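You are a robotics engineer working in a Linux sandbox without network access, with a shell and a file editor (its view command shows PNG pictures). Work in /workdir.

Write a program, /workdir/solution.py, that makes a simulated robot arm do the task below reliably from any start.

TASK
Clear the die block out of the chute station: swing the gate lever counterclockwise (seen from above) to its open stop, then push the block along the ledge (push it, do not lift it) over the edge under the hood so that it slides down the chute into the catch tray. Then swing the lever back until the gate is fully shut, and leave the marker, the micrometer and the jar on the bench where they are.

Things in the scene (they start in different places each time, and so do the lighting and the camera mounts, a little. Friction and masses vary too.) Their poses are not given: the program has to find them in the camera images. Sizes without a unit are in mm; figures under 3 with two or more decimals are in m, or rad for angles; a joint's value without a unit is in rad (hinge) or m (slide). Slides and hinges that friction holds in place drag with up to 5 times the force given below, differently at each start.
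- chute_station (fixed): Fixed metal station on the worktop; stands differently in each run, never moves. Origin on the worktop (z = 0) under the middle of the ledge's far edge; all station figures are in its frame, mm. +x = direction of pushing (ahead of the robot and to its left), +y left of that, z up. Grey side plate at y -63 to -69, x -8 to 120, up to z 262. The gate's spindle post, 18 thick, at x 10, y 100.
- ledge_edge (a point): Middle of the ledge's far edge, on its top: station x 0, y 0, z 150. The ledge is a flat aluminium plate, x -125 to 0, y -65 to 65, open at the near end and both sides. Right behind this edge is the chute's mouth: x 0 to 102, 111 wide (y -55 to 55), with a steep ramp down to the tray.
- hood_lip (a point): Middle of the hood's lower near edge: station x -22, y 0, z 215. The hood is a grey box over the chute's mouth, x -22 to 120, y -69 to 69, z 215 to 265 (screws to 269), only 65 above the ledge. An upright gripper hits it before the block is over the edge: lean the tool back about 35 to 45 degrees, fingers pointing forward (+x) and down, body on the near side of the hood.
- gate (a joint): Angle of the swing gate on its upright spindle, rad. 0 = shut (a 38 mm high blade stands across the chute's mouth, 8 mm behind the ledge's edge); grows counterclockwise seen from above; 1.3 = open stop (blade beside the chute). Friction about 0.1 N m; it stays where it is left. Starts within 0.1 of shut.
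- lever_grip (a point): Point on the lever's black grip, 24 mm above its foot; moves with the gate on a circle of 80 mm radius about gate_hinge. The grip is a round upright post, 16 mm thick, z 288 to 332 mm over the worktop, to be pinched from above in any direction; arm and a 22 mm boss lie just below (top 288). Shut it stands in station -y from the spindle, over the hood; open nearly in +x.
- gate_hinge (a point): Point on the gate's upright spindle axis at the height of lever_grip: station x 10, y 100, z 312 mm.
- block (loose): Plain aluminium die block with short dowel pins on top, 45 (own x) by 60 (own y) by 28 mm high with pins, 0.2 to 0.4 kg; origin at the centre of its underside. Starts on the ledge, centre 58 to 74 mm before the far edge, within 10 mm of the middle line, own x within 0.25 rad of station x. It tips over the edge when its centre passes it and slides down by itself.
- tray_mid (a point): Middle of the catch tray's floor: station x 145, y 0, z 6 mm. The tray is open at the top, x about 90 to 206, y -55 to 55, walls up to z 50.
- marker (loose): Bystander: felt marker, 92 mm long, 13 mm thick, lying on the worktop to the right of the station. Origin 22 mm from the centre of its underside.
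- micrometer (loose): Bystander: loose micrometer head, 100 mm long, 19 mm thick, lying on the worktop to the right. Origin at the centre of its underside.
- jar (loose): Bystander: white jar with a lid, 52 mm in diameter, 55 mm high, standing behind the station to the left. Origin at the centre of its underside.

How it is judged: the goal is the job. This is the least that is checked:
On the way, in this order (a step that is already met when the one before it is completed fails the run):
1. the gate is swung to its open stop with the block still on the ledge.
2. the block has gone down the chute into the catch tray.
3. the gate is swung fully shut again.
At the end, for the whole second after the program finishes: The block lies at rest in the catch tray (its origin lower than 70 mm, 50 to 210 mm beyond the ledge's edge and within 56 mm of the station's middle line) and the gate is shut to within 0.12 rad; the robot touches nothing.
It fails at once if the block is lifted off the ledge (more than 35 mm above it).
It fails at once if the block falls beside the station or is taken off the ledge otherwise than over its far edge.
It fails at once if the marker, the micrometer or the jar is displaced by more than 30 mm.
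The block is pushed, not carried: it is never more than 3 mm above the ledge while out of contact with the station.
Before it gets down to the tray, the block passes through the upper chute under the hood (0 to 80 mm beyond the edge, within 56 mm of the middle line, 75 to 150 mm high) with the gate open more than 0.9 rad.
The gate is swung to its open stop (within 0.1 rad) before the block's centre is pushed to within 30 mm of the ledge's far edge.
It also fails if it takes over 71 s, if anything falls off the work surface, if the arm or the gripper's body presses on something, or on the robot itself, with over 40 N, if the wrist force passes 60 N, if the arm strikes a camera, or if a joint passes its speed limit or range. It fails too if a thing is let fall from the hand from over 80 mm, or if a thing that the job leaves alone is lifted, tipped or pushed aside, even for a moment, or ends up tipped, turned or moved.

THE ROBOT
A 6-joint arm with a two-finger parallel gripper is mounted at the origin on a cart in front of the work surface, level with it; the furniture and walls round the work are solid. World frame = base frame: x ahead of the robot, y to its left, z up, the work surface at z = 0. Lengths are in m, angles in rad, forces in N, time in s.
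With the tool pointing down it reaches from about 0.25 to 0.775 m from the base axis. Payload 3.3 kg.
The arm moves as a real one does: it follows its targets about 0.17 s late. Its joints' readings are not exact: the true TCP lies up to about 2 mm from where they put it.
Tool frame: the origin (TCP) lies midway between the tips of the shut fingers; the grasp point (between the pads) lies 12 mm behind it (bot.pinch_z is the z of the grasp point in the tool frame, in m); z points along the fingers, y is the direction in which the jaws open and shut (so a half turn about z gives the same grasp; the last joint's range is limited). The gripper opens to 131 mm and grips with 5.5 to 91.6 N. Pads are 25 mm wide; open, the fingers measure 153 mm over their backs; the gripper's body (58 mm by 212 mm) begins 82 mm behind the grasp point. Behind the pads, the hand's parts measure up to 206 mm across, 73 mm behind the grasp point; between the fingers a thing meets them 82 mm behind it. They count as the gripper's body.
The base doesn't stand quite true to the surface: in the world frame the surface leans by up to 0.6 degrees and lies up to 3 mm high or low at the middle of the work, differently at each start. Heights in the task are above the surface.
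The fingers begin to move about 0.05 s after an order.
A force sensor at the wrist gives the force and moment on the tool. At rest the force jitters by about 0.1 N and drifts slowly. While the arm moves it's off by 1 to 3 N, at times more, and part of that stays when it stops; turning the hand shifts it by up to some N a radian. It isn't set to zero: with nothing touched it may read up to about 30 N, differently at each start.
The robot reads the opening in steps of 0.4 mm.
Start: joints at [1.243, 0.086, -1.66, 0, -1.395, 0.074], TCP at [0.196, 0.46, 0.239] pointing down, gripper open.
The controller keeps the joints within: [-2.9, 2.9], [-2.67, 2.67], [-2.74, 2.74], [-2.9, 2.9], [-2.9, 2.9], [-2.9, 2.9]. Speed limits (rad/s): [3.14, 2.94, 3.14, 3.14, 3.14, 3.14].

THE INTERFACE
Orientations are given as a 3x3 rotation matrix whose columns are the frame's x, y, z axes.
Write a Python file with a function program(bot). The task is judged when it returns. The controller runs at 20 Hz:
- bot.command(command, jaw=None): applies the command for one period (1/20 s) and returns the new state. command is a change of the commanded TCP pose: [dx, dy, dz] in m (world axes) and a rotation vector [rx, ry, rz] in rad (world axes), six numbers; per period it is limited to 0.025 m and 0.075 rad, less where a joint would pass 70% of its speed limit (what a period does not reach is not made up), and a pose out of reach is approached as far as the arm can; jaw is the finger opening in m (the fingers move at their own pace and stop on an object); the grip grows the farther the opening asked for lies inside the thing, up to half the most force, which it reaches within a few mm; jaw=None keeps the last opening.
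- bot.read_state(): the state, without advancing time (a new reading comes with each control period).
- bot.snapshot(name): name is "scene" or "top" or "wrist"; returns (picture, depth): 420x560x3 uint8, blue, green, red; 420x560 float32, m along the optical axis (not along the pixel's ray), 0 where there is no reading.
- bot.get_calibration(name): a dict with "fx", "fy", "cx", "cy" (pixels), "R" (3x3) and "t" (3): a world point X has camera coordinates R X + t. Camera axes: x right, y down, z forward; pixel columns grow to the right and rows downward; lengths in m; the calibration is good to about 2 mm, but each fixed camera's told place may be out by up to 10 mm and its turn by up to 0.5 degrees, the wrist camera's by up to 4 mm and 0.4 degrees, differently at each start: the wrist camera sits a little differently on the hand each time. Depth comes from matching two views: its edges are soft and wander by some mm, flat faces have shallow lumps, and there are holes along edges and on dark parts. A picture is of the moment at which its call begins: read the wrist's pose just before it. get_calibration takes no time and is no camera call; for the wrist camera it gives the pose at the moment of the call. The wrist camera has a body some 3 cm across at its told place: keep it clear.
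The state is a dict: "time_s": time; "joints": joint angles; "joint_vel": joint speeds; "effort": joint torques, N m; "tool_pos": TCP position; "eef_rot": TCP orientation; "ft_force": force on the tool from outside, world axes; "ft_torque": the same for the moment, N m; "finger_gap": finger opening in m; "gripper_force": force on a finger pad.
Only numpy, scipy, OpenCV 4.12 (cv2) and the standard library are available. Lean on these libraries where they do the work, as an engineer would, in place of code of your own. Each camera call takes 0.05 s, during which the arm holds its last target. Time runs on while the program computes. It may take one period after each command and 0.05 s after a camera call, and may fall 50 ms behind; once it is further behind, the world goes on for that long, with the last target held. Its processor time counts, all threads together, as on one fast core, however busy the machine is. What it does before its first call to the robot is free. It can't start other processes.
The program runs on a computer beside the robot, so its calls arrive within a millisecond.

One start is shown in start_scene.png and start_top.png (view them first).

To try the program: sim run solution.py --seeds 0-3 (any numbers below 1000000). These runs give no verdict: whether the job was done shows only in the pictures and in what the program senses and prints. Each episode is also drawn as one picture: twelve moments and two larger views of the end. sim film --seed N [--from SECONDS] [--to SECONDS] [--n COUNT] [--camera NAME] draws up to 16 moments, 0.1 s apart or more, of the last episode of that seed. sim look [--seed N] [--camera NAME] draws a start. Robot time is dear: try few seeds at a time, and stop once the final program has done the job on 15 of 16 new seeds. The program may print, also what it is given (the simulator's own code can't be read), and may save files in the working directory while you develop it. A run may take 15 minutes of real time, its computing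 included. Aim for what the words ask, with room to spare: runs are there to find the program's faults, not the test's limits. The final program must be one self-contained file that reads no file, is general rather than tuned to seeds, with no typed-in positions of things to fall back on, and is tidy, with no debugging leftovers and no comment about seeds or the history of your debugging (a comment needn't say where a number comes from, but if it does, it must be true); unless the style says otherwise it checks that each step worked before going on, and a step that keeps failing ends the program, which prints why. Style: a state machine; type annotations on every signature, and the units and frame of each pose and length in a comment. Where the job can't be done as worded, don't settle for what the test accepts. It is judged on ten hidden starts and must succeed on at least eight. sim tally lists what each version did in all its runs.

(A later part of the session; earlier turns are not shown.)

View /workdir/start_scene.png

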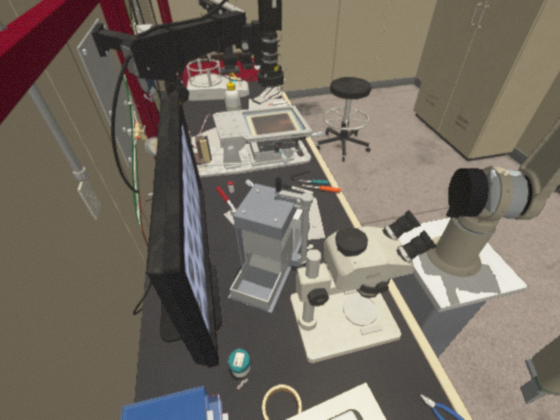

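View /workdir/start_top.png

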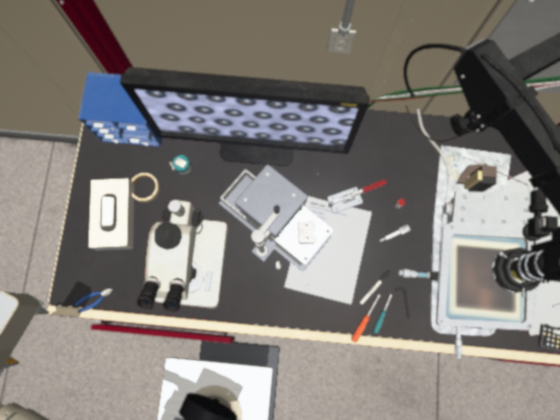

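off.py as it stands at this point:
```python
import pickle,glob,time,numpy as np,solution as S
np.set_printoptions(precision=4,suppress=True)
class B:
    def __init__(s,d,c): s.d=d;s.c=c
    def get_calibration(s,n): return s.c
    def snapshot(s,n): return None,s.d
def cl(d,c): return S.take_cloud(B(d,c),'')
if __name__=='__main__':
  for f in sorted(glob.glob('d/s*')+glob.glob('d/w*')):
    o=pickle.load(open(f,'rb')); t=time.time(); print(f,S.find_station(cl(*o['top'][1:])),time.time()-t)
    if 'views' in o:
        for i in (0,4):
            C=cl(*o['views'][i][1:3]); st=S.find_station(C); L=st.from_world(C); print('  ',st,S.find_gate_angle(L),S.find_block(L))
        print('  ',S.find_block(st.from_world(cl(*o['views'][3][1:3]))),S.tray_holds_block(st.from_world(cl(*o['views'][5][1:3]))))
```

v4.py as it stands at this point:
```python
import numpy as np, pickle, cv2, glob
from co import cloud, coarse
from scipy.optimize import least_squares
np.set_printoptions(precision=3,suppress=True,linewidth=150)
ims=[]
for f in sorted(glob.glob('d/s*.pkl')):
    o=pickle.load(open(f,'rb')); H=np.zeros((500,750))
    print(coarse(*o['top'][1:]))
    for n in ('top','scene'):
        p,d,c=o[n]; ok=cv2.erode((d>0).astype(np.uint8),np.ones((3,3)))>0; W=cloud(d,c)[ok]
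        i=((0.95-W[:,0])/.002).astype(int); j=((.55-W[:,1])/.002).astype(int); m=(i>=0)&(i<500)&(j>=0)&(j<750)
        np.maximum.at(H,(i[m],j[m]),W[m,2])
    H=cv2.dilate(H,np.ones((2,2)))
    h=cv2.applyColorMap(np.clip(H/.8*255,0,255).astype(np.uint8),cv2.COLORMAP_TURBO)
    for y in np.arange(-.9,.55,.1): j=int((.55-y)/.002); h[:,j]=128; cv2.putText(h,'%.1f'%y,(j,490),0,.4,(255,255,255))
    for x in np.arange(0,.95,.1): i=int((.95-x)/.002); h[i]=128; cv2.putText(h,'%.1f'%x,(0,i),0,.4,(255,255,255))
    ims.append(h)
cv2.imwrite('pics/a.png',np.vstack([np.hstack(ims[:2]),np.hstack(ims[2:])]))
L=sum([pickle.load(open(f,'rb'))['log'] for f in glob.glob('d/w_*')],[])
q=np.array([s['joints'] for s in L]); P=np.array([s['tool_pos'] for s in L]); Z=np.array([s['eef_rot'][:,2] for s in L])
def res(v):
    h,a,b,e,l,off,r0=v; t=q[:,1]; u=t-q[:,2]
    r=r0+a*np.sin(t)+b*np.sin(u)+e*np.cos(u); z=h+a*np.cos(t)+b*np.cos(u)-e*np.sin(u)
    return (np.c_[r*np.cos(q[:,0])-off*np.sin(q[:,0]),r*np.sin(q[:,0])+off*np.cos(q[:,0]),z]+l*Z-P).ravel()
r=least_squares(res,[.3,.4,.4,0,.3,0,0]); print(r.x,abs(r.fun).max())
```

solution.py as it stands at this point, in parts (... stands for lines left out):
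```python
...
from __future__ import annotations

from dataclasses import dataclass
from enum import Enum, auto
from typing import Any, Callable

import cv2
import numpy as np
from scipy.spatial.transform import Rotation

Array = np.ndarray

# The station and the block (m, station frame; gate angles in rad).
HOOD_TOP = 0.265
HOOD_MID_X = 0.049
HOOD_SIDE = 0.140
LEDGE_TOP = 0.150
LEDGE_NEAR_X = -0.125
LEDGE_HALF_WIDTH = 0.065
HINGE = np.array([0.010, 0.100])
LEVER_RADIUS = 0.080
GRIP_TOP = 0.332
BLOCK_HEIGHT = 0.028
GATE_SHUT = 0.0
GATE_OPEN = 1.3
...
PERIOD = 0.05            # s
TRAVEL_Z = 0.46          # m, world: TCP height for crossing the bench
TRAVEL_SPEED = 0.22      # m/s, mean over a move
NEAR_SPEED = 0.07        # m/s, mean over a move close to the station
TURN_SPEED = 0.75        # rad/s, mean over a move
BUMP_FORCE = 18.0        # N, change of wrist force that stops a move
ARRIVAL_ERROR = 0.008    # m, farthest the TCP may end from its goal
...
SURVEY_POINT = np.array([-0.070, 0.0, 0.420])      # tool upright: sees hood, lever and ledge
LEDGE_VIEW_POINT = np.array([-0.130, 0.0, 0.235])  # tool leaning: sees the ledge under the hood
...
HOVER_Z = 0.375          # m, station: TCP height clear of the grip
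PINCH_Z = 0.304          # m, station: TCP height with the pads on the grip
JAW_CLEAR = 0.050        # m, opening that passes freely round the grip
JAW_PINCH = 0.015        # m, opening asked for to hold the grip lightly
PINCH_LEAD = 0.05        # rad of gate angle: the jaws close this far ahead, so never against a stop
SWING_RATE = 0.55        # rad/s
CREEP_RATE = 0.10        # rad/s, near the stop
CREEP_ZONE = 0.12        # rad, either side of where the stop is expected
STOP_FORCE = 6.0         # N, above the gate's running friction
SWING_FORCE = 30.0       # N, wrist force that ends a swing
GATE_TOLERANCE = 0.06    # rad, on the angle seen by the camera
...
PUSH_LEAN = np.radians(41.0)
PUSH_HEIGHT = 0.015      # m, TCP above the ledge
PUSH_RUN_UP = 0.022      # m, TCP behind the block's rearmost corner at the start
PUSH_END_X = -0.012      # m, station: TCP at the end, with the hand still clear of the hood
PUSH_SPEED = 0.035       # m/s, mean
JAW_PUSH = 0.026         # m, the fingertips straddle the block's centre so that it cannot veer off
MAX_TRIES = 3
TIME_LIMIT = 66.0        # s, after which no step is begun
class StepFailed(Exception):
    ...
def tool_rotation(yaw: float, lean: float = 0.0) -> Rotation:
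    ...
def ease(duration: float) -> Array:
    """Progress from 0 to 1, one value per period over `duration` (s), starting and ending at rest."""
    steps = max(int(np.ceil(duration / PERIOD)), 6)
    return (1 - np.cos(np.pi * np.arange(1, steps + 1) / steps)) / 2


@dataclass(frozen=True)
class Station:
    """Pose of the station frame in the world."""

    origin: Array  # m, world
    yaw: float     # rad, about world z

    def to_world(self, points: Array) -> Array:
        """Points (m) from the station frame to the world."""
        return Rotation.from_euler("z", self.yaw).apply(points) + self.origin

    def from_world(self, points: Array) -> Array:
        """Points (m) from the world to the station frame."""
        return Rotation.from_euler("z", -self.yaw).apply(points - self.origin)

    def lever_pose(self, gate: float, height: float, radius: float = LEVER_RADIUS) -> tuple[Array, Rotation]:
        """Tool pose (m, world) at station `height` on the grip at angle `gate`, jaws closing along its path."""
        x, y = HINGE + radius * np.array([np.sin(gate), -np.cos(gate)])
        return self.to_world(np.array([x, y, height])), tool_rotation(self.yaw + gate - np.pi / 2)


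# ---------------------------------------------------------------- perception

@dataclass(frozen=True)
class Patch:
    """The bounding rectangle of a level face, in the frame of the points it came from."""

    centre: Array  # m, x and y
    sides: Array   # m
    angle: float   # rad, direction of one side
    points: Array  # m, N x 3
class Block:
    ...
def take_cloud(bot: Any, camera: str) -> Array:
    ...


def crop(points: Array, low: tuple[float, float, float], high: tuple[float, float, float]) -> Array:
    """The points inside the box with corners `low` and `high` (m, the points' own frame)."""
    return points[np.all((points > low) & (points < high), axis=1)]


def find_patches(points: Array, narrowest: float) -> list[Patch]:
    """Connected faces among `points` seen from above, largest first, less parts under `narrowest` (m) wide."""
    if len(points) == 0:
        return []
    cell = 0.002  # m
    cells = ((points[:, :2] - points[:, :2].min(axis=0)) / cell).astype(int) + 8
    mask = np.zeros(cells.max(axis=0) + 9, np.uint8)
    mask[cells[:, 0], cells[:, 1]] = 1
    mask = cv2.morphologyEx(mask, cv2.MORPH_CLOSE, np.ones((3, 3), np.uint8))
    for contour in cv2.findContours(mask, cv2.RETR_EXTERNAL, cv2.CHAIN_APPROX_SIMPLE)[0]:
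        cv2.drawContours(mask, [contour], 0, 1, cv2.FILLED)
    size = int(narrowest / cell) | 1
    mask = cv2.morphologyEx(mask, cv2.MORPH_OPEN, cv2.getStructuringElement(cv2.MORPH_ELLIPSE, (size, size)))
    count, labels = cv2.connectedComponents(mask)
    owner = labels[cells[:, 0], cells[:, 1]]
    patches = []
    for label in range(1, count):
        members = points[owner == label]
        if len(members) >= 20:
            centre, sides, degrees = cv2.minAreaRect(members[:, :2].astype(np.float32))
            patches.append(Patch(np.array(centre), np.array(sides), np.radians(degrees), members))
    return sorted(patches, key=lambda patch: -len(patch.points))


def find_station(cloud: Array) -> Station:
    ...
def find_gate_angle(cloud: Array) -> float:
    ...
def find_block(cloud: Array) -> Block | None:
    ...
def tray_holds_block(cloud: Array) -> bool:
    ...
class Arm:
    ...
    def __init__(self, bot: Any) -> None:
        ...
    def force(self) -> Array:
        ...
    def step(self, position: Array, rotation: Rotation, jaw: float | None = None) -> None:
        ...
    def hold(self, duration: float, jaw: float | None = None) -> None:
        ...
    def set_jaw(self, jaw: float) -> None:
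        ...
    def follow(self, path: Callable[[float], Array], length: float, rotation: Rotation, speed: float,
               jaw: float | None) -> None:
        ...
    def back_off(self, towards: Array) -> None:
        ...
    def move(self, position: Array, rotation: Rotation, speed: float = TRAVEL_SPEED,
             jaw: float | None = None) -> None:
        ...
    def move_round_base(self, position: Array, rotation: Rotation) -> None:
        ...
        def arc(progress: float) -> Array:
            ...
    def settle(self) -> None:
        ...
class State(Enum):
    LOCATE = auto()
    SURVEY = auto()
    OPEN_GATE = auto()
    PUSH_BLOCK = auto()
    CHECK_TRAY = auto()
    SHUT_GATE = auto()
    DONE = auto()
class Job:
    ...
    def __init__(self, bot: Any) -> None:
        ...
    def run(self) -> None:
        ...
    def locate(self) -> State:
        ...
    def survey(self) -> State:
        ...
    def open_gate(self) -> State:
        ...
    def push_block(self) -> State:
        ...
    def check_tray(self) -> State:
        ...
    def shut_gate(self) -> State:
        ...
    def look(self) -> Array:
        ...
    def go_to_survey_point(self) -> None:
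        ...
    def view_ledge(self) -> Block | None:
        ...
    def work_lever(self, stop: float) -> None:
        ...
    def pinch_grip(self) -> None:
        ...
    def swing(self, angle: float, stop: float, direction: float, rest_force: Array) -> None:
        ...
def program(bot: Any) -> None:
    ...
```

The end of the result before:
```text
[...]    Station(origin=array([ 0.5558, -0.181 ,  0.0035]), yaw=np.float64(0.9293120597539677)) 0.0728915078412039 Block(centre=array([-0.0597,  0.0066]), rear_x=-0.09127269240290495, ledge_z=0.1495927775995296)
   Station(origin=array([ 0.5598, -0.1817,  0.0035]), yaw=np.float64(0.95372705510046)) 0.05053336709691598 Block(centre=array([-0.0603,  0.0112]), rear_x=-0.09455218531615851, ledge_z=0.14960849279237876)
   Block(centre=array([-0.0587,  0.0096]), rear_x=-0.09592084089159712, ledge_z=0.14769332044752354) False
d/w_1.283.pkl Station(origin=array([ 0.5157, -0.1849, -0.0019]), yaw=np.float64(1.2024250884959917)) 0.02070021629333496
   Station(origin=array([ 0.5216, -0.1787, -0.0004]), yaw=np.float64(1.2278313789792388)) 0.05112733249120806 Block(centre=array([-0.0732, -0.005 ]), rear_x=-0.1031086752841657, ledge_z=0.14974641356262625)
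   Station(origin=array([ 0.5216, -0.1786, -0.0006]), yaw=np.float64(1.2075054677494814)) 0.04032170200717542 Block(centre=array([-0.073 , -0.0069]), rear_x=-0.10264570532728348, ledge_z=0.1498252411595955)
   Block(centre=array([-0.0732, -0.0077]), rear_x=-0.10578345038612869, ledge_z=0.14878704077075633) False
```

```bash
cd /workdir; python3 - <<'E'
s=open('solution.py').read()
s=s.replace("from scipy.spatial","from scipy.optimize import least_squares\nfrom scipy.spatial")
s=s.replace('''def find_patches(''','''def fit_rectangle(outline: Array) -> tuple[Array, Array, float]:
    """Centre (m), sides (m) and angle (rad) of the rectangle that best fits the N x 2 `outline` (m)."""
    def distances(guess: Array) -> Array:
        cos, sin = np.cos(guess[4]), np.sin(guess[4])
        local = (outline - guess[:2]) @ np.array([[cos, -sin], [sin, cos]])
        return (np.abs(local) - guess[2:4] / 2).max(axis=1)

    centre, sides, degrees = cv2.minAreaRect(outline.astype(np.float32))
    fit = least_squares(distances, [*centre, *sides, np.radians(degrees)], loss="cauchy", f_scale=0.0015,
                        max_nfev=15).x
    return fit[:2], fit[2:4], float(fit[4])


def find_patches(''',1)
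s=s.replace('''    cells = ((points[:, :2] - points[:, :2].min(axis=0)) / cell).astype(int) + 8
''','''    corner = points[:, :2].min(axis=0) - 8 * cell
    cells = ((points[:, :2] - corner) / cell).astype(int)
''')
s=s.replace('''            centre, sides, degrees = cv2.minAreaRect(members[:, :2].astype(np.float32))
            patches.append(Patch(np.array(centre), np.array(sides), np.radians(degrees), members))
''','''            contour = cv2.findContours(np.uint8(labels == label), cv2.RETR_EXTERNAL, cv2.CHAIN_APPROX_NONE)[0][0]
            patches.append(Patch(*fit_rectangle(corner + (contour[:, 0, ::-1] + 0.5) * cell), members))
''')
s=s.replace("The bounding rectangle of a level face","The rectangle fitted to a level face")
open('solution.py','w').write(s)
E
python3 off.py; cat solution.py wrap.py > dev.py; sim run dev.py --seeds 0
```

```text
d/s0_869.pkl Station(origin=array([ 0.5429, -0.1728,  0.0043]), yaw=np.float64(0.9917218288208987)) 0.04533839225769043
d/s1_867.pkl Station(origin=array([ 0.5653, -0.1771,  0.0105]), yaw=np.float64(0.955203636220248)) 0.03782224655151367
d/s2_868.pkl Station(origin=array([ 0.5212, -0.1849, -0.0018]), yaw=np.float64(1.2358116753276585)) 0.03762173652648926
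d/s3_866.pkl Station(origin=array([ 0.5447, -0.1018, -0.0025]), yaw=np.float64(1.4367560425626376)) 0.03482961654663086
d/w_0.936.pkl Station(origin=array([ 0.5641, -0.1749,  0.0103]), yaw=np.float64(0.9182357612571402)) 0.03867650032043457
   Station(origin=array([ 0.5581, -0.1815,  0.0035]), yaw=np.float64(0.9415019367369132)) 0.06537480282772051 Block(centre=array([-0.0599,  0.0098]), rear_x=-0.09186735005959953, ledge_z=0.14956821879852386)
   Station(origin=array([ 0.559 , -0.1814,  0.0035]), yaw=np.float64(0.9370608005188988)) 0.04813884790951694 Block(centre=array([-0.0603,  0.0096]), rear_x=-0.09471837691456991, ledge_z=0.14962570733023214)
   Block(centre=array([-0.06  ,  0.0082]), rear_x=-0.09757194364026844, ledge_z=0.1477515942437761) False
d/w_1.283.pkl Station(origin=array([ 0.5204, -0.1839, -0.0019]), yaw=np.float64(1.2254132095669483)) 0.036972999572753906
   Station(origin=array([ 0.5249, -0.1813, -0.0004]), yaw=np.float64(1.2305658036244724)) 0.07083599531087549 Block(centre=array([-0.0719, -0.0006]), rear_x=-0.10173938052688022, ledge_z=0.1497947616086445)
   Station(origin=array([ 0.5258, -0.1802, -0.0006]), yaw=np.float64(1.2305368958685676)) 0.04720792529597644 Block(centre=array([-0.0728, -0.0009]), rear_x=-0.10246691560409467, ledge_z=0.14988453308963662)
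   Block(centre=array([-0.0735, -0.0014]), rear_x=-0.10595591073432904, ledge_z=0.14875076408744295) False
seed 0: ran (41.05 s)
  peaks (forces smoothed over 0.04 s; joint_speed as a share of its limit): {'wrist_N': 13.36, 'joint_speed': 0.4}
  printed:
    The gate is seen at 1.262 rad.
    The gate is seen at -0.010 rad.
    Done: the block is in the tray and the gate is shut.
    Station(origin=array([ 0.55970661, -0.18044737,  0.003517  ]), yaw=np.float64(0.9405733155628322))
seed 0 drawn, picture: /workdir/pics/film_7_0.png
1 run
```

View /workdir/pics/film_7_0.png

```bash
cd /workdir; cat > tr.py <<'E'
import pickle,sys,numpy as np,solution as S,cv2
np.set_printoptions(precision=1,suppress=True,linewidth=160)
o=pickle.load(open(sys.argv[1],'rb')); st=S.Station(*o['st']); L=o['log']
R=S.Rotation.from_euler('z',-st.yaw); f0=None
for i,s in enumerate(L):
    p=st.from_world(s['tool_pos'])
    if p[2]>.32 or s['time_s']<3: f0=s['ft_force']; continue
    f=R.apply(s['ft_force']-f0); a=np.arctan2(p[0]-.01,.1-p[1])
    if p[2]>.295 and p[0]>-.01:
        if i%3==0 or np.linalg.norm(f)>7: print('%.2f ang %.3f r %.1f z %.1f tan %.1f rad %.1f fz %.1f gap %.1f gf %.1f'%(s['time_s'],a,1e3*np.hypot(p[0]-.01,.1-p[1]),p[2]*1e3,f@[np.cos(a),np.sin(a),0],f@[np.sin(a),-np.cos(a),0],f[2],s['finger_gap']*1e3,s['gripper_force']))
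    elif p[2]<.19 and (i%3==0 or np.linalg.norm(f)>5): print('%.2f'%s['time_s'],p*1e3,f,s['joints'])
E
python3 tr.py d/r_0.9406.pkl; sim film --seed 0 --from 19 --to 25 --camera wrist --n 16
```

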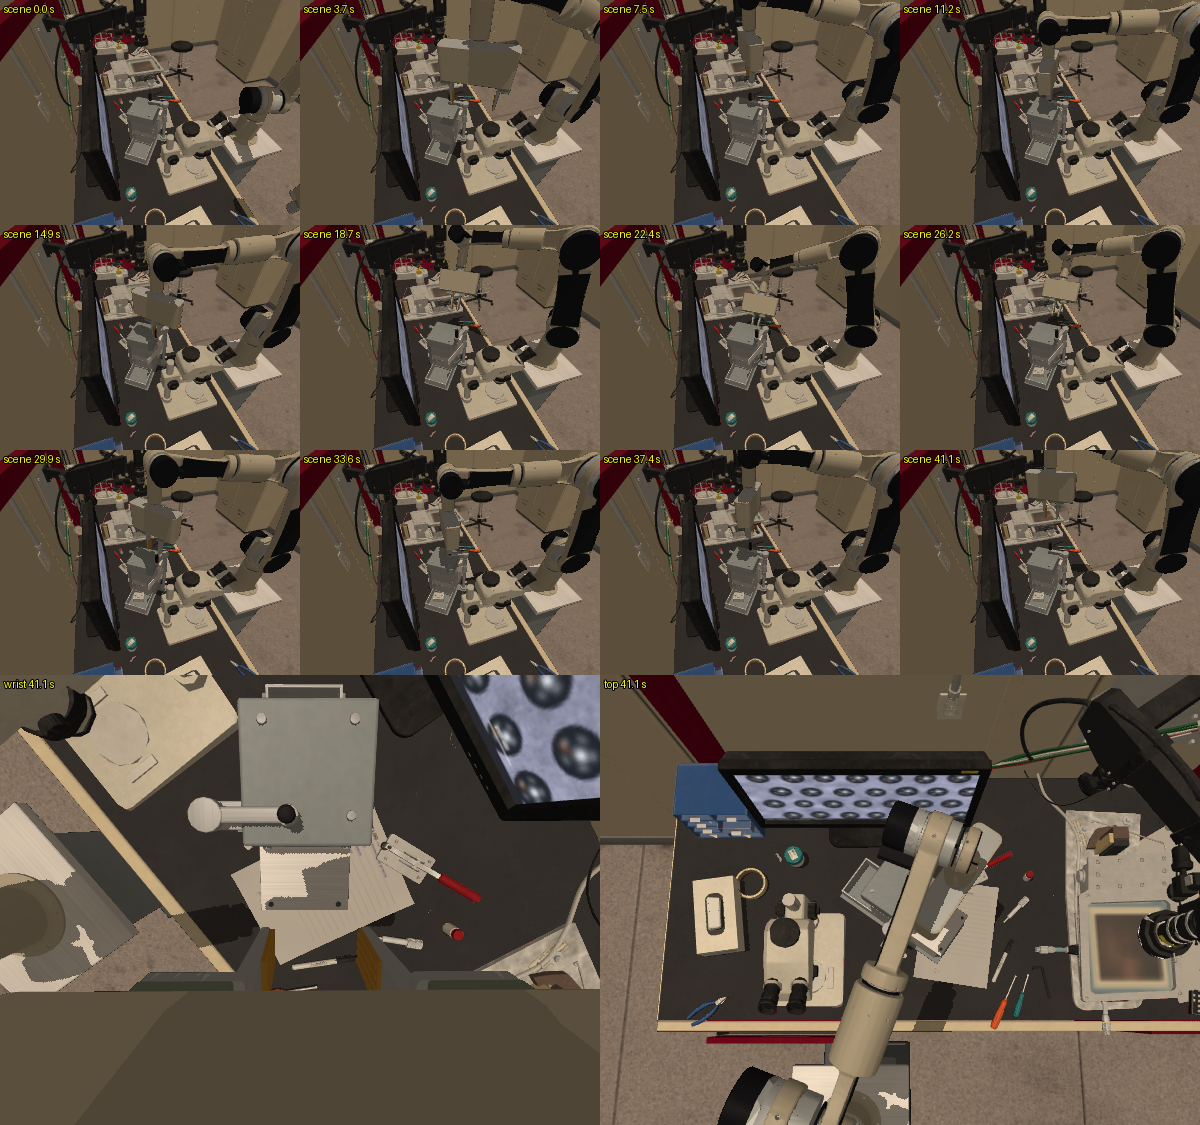

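```text
9.30 ang 0.088 r 79.5 z 310.8 tan -0.4 rad -0.1 fz -0.6 gap 49.9 gf 0.0
9.45 ang 0.088 r 79.6 z 304.9 tan -0.3 rad -0.3 fz -0.3 gap 49.9 gf 0.0
9.60 ang 0.089 r 79.8 z 303.9 tan -0.4 rad -0.0 fz 0.1 gap 49.9 gf 0.0
9.75 ang 0.089 r 79.9 z 303.7 tan -0.6 rad -0.1 fz -0.0 gap 49.9 gf 0.0
9.90 ang 0.089 r 79.9 z 303.7 tan -0.4 rad -0.2 fz -0.0 gap 49.9 gf 0.0
10.05 ang 0.089 r 79.9 z 303.7 tan -0.5 rad -0.1 fz -0.0 gap 44.8 gf 0.0
10.20 ang 0.088 r 79.9 z 303.6 tan -0.6 rad -0.1 fz 0.1 gap 30.2 gf 0.0
10.35 ang 0.089 r 79.9 z 303.6 tan -0.5 rad -0.0 fz 0.0 gap 24.8 gf 0.0
10.50 ang 0.089 r 79.9 z 303.7 tan -0.4 rad -0.1 fz 0.1 gap 19.3 gf 0.1
10.65 ang 0.081 r 80.0 z 303.7 tan -3.8 rad -0.5 fz -3.1 gap 15.7 gf 23.2
10.80 ang 0.081 r 80.0 z 303.7 tan -3.8 rad -0.6 fz -3.3 gap 15.7 gf 25.5
10.95 ang 0.081 r 80.0 z 303.7 tan -3.9 rad -0.6 fz -3.3 gap 15.7 gf 25.5
11.10 ang 0.086 r 80.0 z 303.7 tan -3.2 rad 3.4 fz -4.3 gap 15.7 gf 25.5
11.15 ang 0.094 r 79.9 z 303.7 tan -2.8 rad 7.7 fz -5.1 gap 15.7 gf 25.5
11.20 ang 0.105 r 79.9 z 303.7 tan -2.2 rad 8.3 fz -5.1 gap 15.7 gf 25.5
11.25 ang 0.119 r 79.9 z 303.8 tan -2.1 rad 9.7 fz -8.0 gap 15.7 gf 25.5
11.30 ang 0.136 r 79.9 z 303.8 tan -2.4 rad 10.0 fz -8.6 gap 15.7 gf 25.5
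11.35 ang 0.155 r 80.0 z 303.8 tan -2.0 rad 6.3 fz -8.2 gap 15.7 gf 25.5
11.40 ang 0.180 r 80.0 z 303.8 tan -2.4 rad -0.1 fz -4.8 gap 15.7 gf 25.5
11.55 ang 0.262 r 80.0 z 303.8 tan -2.1 rad -3.1 fz -3.6 gap 15.7 gf 25.5
11.70 ang 0.345 r 80.1 z 303.8 tan -2.0 rad -3.0 fz -3.2 gap 15.7 gf 25.5
11.85 ang 0.429 r 80.1 z 303.8 tan -1.6 rad -1.4 fz -2.8 gap 15.7 gf 25.5
12.00 ang 0.511 r 80.2 z 303.9 tan -0.9 rad -5.6 fz -1.0 gap 15.7 gf 25.5
12.05 ang 0.539 r 80.2 z 303.8 tan -0.0 rad -7.4 fz -0.2 gap 15.7 gf 25.4
12.10 ang 0.566 r 80.2 z 303.8 tan 0.0 rad -9.1 fz 0.8 gap 15.7 gf 25.4
12.15 ang 0.593 r 80.2 z 303.8 tan 0.3 rad -10.2 fz 1.9 gap 15.7 gf 25.4
12.20 ang 0.620 r 80.3 z 303.9 tan 0.5 rad -10.9 fz 4.3 gap 15.7 gf 25.4
12.30 ang 0.677 r 80.2 z 303.9 tan 0.9 rad 0.6 fz -1.1 gap 15.7 gf 25.4
12.45 ang 0.763 r 80.3 z 304.0 tan 1.0 rad 2.0 fz -0.6 gap 15.7 gf 25.4
12.60 ang 0.846 r 80.4 z 304.0 tan 1.6 rad 3.6 fz -0.6 gap 15.7 gf 25.4
12.75 ang 0.930 r 80.5 z 304.0 tan 1.6 rad 2.5 fz -0.0 gap 15.7 gf 25.3
12.90 ang 1.012 r 80.7 z 304.0 tan 2.0 rad 2.8 fz -0.7 gap 15.7 gf 25.3
13.05 ang 1.079 r 80.8 z 304.1 tan 1.9 rad 2.8 fz -0.4 gap 15.7 gf 25.3
13.20 ang 1.126 r 80.9 z 304.1 tan 2.6 rad 3.1 fz 1.1 gap 15.7 gf 25.3
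13.35 ang 1.158 r 81.0 z 304.1 tan 2.8 rad 4.1 fz 2.0 gap 15.7 gf 25.3
13.50 ang 1.180 r 81.0 z 304.1 tan 3.3 rad 4.0 fz 3.0 gap 15.7 gf 25.3
13.65 ang 1.196 r 81.1 z 304.1 tan 3.0 rad 2.5 fz 4.6 gap 15.7 gf 25.3
13.80 ang 1.211 r 81.1 z 304.1 tan 3.0 rad 1.7 fz 5.8 gap 15.7 gf 25.3
13.95 ang 1.226 r 81.1 z 304.1 tan 3.5 rad 1.9 fz 5.5 gap 15.7 gf 25.3
14.00 ang 1.232 r 81.1 z 304.1 tan 3.3 rad 2.9 fz 5.6 gap 15.7 gf 25.3
14.10 ang 1.241 r 81.1 z 304.1 tan 3.4 rad 1.9 fz 5.9 gap 15.7 gf 25.3
14.25 ang 1.257 r 81.2 z 304.1 tan 3.2 rad 1.8 fz 5.7 gap 15.7 gf 25.3
14.40 ang 1.272 r 81.2 z 304.1 tan 2.8 rad 1.7 fz 5.6 gap 15.7 gf 25.3
14.50 ang 1.282 r 81.2 z 304.1 tan 3.4 rad 1.9 fz 6.0 gap 15.7 gf 25.3
14.55 ang 1.287 r 81.3 z 304.1 tan 3.3 rad 1.7 fz 5.7 gap 15.7 gf 25.3
14.70 ang 1.302 r 81.3 z 304.1 tan 3.3 rad 1.9 fz 5.5 gap 15.7 gf 25.3
14.85 ang 1.317 r 81.3 z 304.1 tan 3.4 rad 1.8 fz 5.6 gap 15.7 gf 25.3
15.00 ang 1.332 r 81.4 z 304.1 tan 3.5 rad 1.7 fz 5.6 gap 15.7 gf 25.3
15.05 ang 1.337 r 81.4 z 304.1 tan 3.4 rad 1.6 fz 6.1 gap 15.7 gf 25.3
15.10 ang 1.342 r 81.4 z 304.1 tan 3.8 rad 2.0 fz 6.1 gap 15.7 gf 25.3
15.15 ang 1.345 r 81.4 z 304.1 tan -0.3 rad -0.0 fz 5.0 gap 15.7 gf 25.5
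15.30 ang 1.346 r 81.3 z 304.1 tan -5.2 rad -0.1 fz 3.9 gap 15.7 gf 25.5
15.45 ang 1.368 r 81.3 z 303.0 tan 2.8 rad 1.0 fz -0.2 gap 40.8 gf 0.0
15.60 ang 1.371 r 81.5 z 303.1 tan 2.4 rad 0.6 fz -0.0 gap 49.5 gf 0.0
15.75 ang 1.371 r 81.5 z 303.2 tan 2.4 rad 0.9 fz -0.2 gap 49.9 gf 0.0
15.90 ang 1.371 r 81.5 z 303.2 tan 2.5 rad 0.9 fz -0.2 gap 49.9 gf 0.0
16.05 ang 1.380 r 81.1 z 304.5 tan 2.4 rad 0.7 fz -1.6 gap 49.9 gf 0.0
20.35 [-125.3    6.3  185. ] [-0.2 -0.5 -0.2] [-0.9  0.4 -1.5  0.7 -1.5 -2. ]
20.50 [-122.9    8.1  171.9] [-0.1 -0.5 -0.4] [-0.9  0.4 -1.6  0.7 -1.4 -2. ]
20.65 [-121.6    9.2  163.8] [ 0.3 -0.9 -0.5] [-0.9  0.4 -1.6  0.7 -1.4 -2. ]
20.80 [-121.3    9.3  161.6] [ 0.2 -0.5  0.1] [-0.9  0.4 -1.6  0.7 -1.4 -2. ]
20.95 [-121.2    9.2  161.4] [ 0.2 -0.5  0.2] [-0.9  0.4 -1.6  0.7 -1.4 -2. ]
21.10 [-121.2    9.2  161.3] [ 0.1 -0.5  0.3] [-0.9  0.4 -1.6  0.7 -1.4 -2. ]
21.25 [-120.9    9.3  161.3] [ 0.2 -0.6  0.2] [-0.9  0.4 -1.6  0.7 -1.4 -2. ]
21.40 [-120.6    9.3  161.3] [ 0.3 -0.4  0.3] [-0.9  0.4 -1.6  0.7 -1.4 -2. ]
21.55 [-119.6    9.3  161.4] [ 0.2 -0.1 -0. ] [-0.9  0.4 -1.6  0.7 -1.4 -2. ]
21.70 [-117.3    9.5  161.6] [-0.1 -0.3 -0.1] [-0.9  0.4 -1.6  0.7 -1.4 -2. ]
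21.85 [-114.1    9.   162. ] [ 0.3 -0.9  0.4] [-0.9  0.4 -1.6  0.7 -1.4 -2. ]
22.00 [-109.8    8.5  162.4] [ 0.  -0.3  0.2] [-0.9  0.4 -1.6  0.7 -1.4 -2. ]
22.15 [-104.6    8.   162.6] [ 0.1 -0.5 -0.3] [-0.9  0.4 -1.6  0.7 -1.4 -2. ]
22.30 [-98.5   7.5 162.5] [-0.4 -0.3  0.1] [-0.8  0.4 -1.6  0.7 -1.4 -2. ]
22.45 [-91.6   6.9 162.6] [-0.1 -0.3  0.1] [-0.8  0.4 -1.6  0.7 -1.4 -2. ]
22.60 [-84.2   6.2 162.6] [-0.6  0.1  0.3] [-0.8  0.4 -1.6  0.7 -1.4 -2. ]
22.75 [-76.3   5.6 162.6] [-0.2 -0.3  0.3] [-0.8  0.4 -1.6  0.7 -1.4 -2. ]
22.90 [-68.3   4.9 162.6] [-0.1 -0.2  0.3] [-0.8  0.4 -1.6  0.7 -1.4 -2. ]
23.05 [-60.2   4.2 162.6] [-0.9 -0.1  0.7] [-0.8  0.4 -1.6  0.7 -1.4 -1.9]
23.20 [-52.2   3.6 162.6] [-0.4  0.5  0.3] [-0.8  0.4 -1.6  0.7 -1.4 -1.9]
23.35 [-44.6   2.9 162.6] [-0.  -0.3  0.2] [-0.7  0.4 -1.6  0.7 -1.3 -1.9]
23.50 [-37.5   2.3 162.6] [-0.  -0.2 -0.1] [-0.7  0.4 -1.6  0.7 -1.3 -1.9]
23.65 [-30.9   1.8 162.6] [-0.9 -0.4  0.3] [-0.7  0.4 -1.6  0.7 -1.3 -1.9]
23.80 [-25.1   1.3 162.7] [ 0.5 -0.5 -0. ] [-0.7  0.4 -1.6  0.7 -1.3 -1.9]
23.95 [-20.4   0.9 162.5] [ 0.4 -0.8 -0.3] [-0.7  0.4 -1.6  0.7 -1.3 -1.9]
24.10 [-16.6   0.6 162.6] [ 0.3 -0.6 -0.2] [-0.7  0.4 -1.6  0.7 -1.3 -1.9]
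24.25 [-14.    0.4 162.6] [ 0.5 -0.9  0.2] [-0.7  0.4 -1.6  0.7 -1.3 -1.9]
24.40 [-12.5   0.3 162.6] [-0.  -0.7  0.1] [-0.7  0.4 -1.6  0.7 -1.3 -1.9]
24.55 [-12.    0.2 162.6] [ 0.  -0.6 -0. ] [-0.7  0.4 -1.6  0.7 -1.3 -1.9]
24.70 [-12.    0.2 162.6] [-0.  -0.4 -0. ] [-0.7  0.4 -1.6  0.7 -1.3 -1.9]
24.85 [-12.    0.2 162.6] [-0.  -0.4  0.1] [-0.7  0.4 -1.6  0.7 -1.3 -1.9]
25.00 [-12.    0.2 162.6] [-0.1 -0.4  0. ] [-0.7  0.4 -1.6  0.7 -1.3 -1.9]
25.15 [-16.4   1.4 164.2] [ 0.8 -0.3 -0.4] [-0.7  0.4 -1.6  0.7 -1.3 -1.9]
25.30 [-29.7   1.1 169.2] [-0.5 -0.5  0.2] [-0.7  0.4 -1.6  0.7 -1.3 -1.9]
25.45 [-39.5   0.6 174.6] [ 1.4 -0.5 -1.1] [-0.7  0.4 -1.6  0.7 -1.4 -1.9]
25.60 [-62.9   1.  190. ] [ 0.8 -1.4 -1.3] [-0.8  0.4 -1.6  0.7 -1.4 -1.9]
30.35 ang 1.224 r 80.8 z 314.6 tan -0.2 rad 0.3 fz -0.5 gap 49.9 gf 0.0
30.50 ang 1.224 r 80.8 z 306.6 tan -0.1 rad 0.2 fz -0.0 gap 49.9 gf 0.0
30.65 ang 1.223 r 80.9 z 304.4 tan -0.1 rad 0.1 fz 0.4 gap 49.9 gf 0.0
30.80 ang 1.221 r 81.1 z 304.3 tan -0.1 rad 0.0 fz 0.5 gap 49.9 gf 0.0
30.95 ang 1.221 r 80.9 z 304.1 tan 0.0 rad -0.0 fz 1.0 gap 49.9 gf 0.0
31.10 ang 1.214 r 80.1 z 303.7 tan -0.2 rad -0.1 fz 0.7 gap 49.9 gf 0.0
31.25 ang 1.213 r 80.0 z 303.8 tan 3.3 rad 3.9 fz 0.3 gap 32.8 gf 2.1
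31.40 ang 1.213 r 80.0 z 303.8 tan 3.8 rad 4.0 fz 0.3 gap 26.6 gf 2.0
31.55 ang 1.213 r 80.0 z 303.8 tan 3.6 rad 3.7 fz 0.4 gap 21.1 gf 1.9
31.70 ang 1.213 r 80.0 z 303.8 tan 3.5 rad 3.6 fz 0.3 gap 16.0 gf 1.8
31.85 ang 1.213 r 80.0 z 303.8 tan 3.2 rad 4.0 fz 0.3 gap 15.7 gf 25.2
32.00 ang 1.213 r 80.0 z 303.8 tan 3.1 rad 4.0 fz 0.2 gap 15.7 gf 25.2
32.15 ang 1.213 r 80.0 z 303.8 tan 2.9 rad 3.9 fz 0.3 gap 15.7 gf 25.3
32.25 ang 1.205 r 80.0 z 303.8 tan 1.7 rad 8.1 fz -0.8 gap 15.7 gf 25.3
32.30 ang 1.197 r 80.0 z 303.8 tan 1.0 rad 9.6 fz -4.9 gap 15.7 gf 25.3
32.35 ang 1.185 r 79.9 z 303.8 tan 1.0 rad 9.1 fz -5.3 gap 15.7 gf 25.4
32.45 ang 1.145 r 80.0 z 303.8 tan 1.6 rad -1.6 fz -1.6 gap 15.7 gf 25.3
32.60 ang 1.066 r 79.8 z 303.7 tan 1.3 rad -3.8 fz -0.3 gap 15.7 gf 25.3
32.75 ang 0.984 r 79.7 z 303.7 tan 1.4 rad -3.5 fz 0.2 gap 15.7 gf 25.3
32.90 ang 0.900 r 79.5 z 303.6 tan 0.9 rad -3.0 fz -0.8 gap 15.7 gf 25.3
33.05 ang 0.817 r 79.4 z 303.6 tan 1.0 rad -2.7 fz -1.1 gap 15.7 gf 25.3
33.20 ang 0.733 r 79.3 z 303.6 tan 0.6 rad -2.1 fz -1.5 gap 15.7 gf 25.4
33.35 ang 0.650 r 79.2 z 303.6 tan -0.4 rad -1.6 fz -1.5 gap 15.7 gf 25.4
33.50 ang 0.566 r 79.1 z 303.5 tan 0.3 rad -2.5 fz -1.6 gap 15.7 gf 25.4
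33.65 ang 0.483 r 79.1 z 303.5 tan -0.7 rad -1.5 fz -1.8 gap 15.7 gf 25.4
33.80 ang 0.399 r 79.0 z 303.5 tan -1.3 rad -1.3 fz -1.8 gap 15.7 gf 25.4
33.95 ang 0.316 r 79.0 z 303.4 tan -1.7 rad -3.8 fz -3.3 gap 15.7 gf 25.4
34.05 ang 0.265 r 79.0 z 303.4 tan -1.7 rad -5.9 fz -4.4 gap 15.7 gf 25.4
34.10 ang 0.242 r 79.0 z 303.4 tan -2.0 rad -7.3 fz -4.3 gap 15.7 gf 25.4
34.15 ang 0.223 r 79.0 z 303.4 tan -2.0 rad -8.3 fz -4.7 gap 15.7 gf 25.4
34.20 ang 0.205 r 79.0 z 303.4 tan -2.5 rad -9.4 fz 0.0 gap 15.7 gf 25.4
34.25 ang 0.190 r 79.0 z 303.3 tan -2.9 rad -10.2 fz 4.6 gap 15.7 gf 25.4
34.30 ang 0.177 r 79.0 z 303.4 tan -2.7 rad -8.7 fz 3.2 gap 15.7 gf 25.4
34.40 ang 0.152 r 78.9 z 303.3 tan -2.6 rad 1.9 fz -1.4 gap 15.7 gf 25.4
34.55 ang 0.126 r 78.9 z 303.4 tan -2.7 rad 3.1 fz -1.8 gap 15.7 gf 25.4
34.70 ang 0.109 r 78.9 z 303.4 tan -2.8 rad 4.0 fz -3.1 gap 15.7 gf 25.4
34.85 ang 0.094 r 78.9 z 303.3 tan -2.8 rad 2.2 fz -3.5 gap 15.7 gf 25.4
35.00 ang 0.079 r 79.0 z 303.3 tan -3.3 rad 1.1 fz -4.4 gap 15.7 gf 25.4
35.15 ang 0.064 r 79.0 z 303.4 tan -3.5 rad 2.0 fz -5.5 gap 15.7 gf 25.4
35.25 ang 0.054 r 79.0 z 303.4 tan -3.7 rad 2.2 fz -5.7 gap 15.7 gf 25.4
35.30 ang 0.048 r 79.0 z 303.4 tan -3.7 rad 2.2 fz -6.2 gap 15.7 gf 25.4
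35.35 ang 0.043 r 79.0 z 303.4 tan -3.4 rad 3.2 fz -6.6 gap 15.7 gf 25.4
35.40 ang 0.038 r 79.0 z 303.3 tan -3.5 rad 3.5 fz -7.6 gap 15.7 gf 25.4
35.45 ang 0.033 r 79.0 z 303.4 tan -3.6 rad 3.6 fz -7.9 gap 15.7 gf 25.4
35.50 ang 0.028 r 79.0 z 303.3 tan -3.6 rad 3.8 fz -7.9 gap 15.7 gf 25.4
35.55 ang 0.023 r 79.0 z 303.4 tan -3.6 rad 3.5 fz -8.2 gap 15.7 gf 25.4
35.60 ang 0.018 r 79.0 z 303.4 tan -3.6 rad 2.8 fz -8.5 gap 15.7 gf 25.4
35.65 ang 0.013 r 79.0 z 303.4 tan -3.4 rad 2.3 fz -8.8 gap 15.7 gf 25.4
35.70 ang 0.010 r 79.0 z 303.4 tan 1.4 rad 0.4 fz -8.7 gap 15.7 gf 25.2
35.75 ang 0.010 r 78.9 z 303.4 tan 2.7 rad 0.2 fz -9.6 gap 15.7 gf 25.3
35.80 ang 0.009 r 78.9 z 303.4 tan 3.8 rad -0.1 fz -9.1 gap 15.7 gf 25.2
35.85 ang 0.009 r 78.8 z 303.4 tan 4.8 rad -0.4 fz -9.2 gap 15.7 gf 25.2
35.90 ang 0.003 r 79.0 z 303.7 tan -0.7 rad 2.7 fz 0.2 gap 20.7 gf 0.0
36.05 ang -0.014 r 79.5 z 304.7 tan -1.8 rad 2.3 fz 0.8 gap 47.0 gf 0.0
36.20 ang -0.016 r 79.6 z 304.7 tan -1.7 rad 2.3 fz 0.8 gap 49.9 gf 0.0
36.35 ang -0.017 r 79.6 z 304.7 tan -1.7 rad 2.3 fz 0.6 gap 49.9 gf 0.0
36.50 ang -0.017 r 79.6 z 304.7 tan -1.5 rad 2.2 fz 0.6 gap 49.9 gf 0.0
36.65 ang -0.021 r 78.9 z 308.7 tan -2.2 rad 2.1 fz -2.0 gap 49.9 gf 0.0
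picture: /workdir/pics/part_0_0.png
```

View /workdir/pics/part_0_0.png

```bash
cd /workdir; cat > sn.py <<'E'
import pickle,sys,numpy as np,solution as S,cv2
from off import cl
rows=[]
for f in sys.argv[1:]:
    o=pickle.load(open(f,'rb')); st=S.Station(*o['st']); ims=[]
    for n,p,d,c,s in o['snaps'][1:]:
        L=st.from_world(cl(d,c)); ims.append(p[:300,100:460])
        if len(sys.argv)==2:
          g=L[(abs(L[:,2]-.332)<.004)&(np.linalg.norm(L[:,:2]-S.HINGE,axis=1)<.1)&(L[:,0]>-.01)]
          b=L[(abs(L[:,2]-.288)<.006)&(np.linalg.norm(L[:,:2]-S.HINGE,axis=1)<.025)&(L[:,1]>.098)]
          if len(g)>10 and len(b): print(s['time_s'],'grip',np.median(g,0).round(4),np.percentile(g[:,:2],[3,97],axis=0).round(4).ravel(),'boss',np.percentile(b[:,:2],[1,99],axis=0).round(4).ravel())
    rows.append(np.hstack((ims+[ims[0]*0]*6)[:6]))
cv2.imwrite('pics/a.png',np.vstack(rows))
E
python3 sn.py d/r_0.9406.pkl
```

View /workdir/pics/a.png

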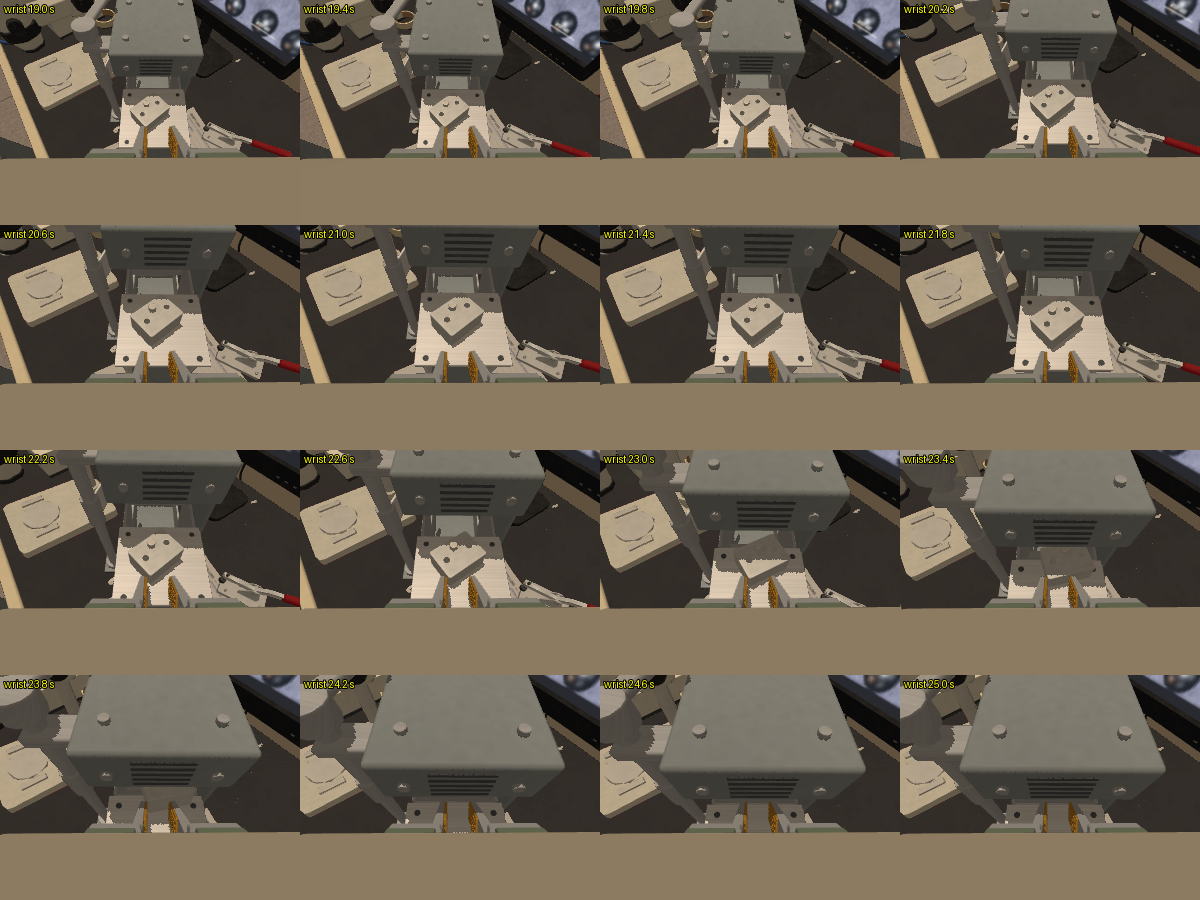

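```text
6.15 grip [0.0131 0.0203 0.3316] [0.0079 0.0149 0.0191 0.0265] boss [-0.0043  0.0982  0.0238  0.1157]
17.85 grip [0.0839 0.0765 0.3324] [0.079  0.0713 0.0904 0.0822] boss [-0.0055  0.0981  0.0316  0.1147]
28.9 grip [0.0859 0.0812 0.332 ] [0.0349 0.0465 0.0919 0.1016] boss [0.0109 0.0982 0.0346 0.1154]
39.7 grip [0.0095 0.0196 0.3315] [0.0037 0.0145 0.0145 0.0257] boss [-0.0046  0.0983  0.0235  0.1155]
```

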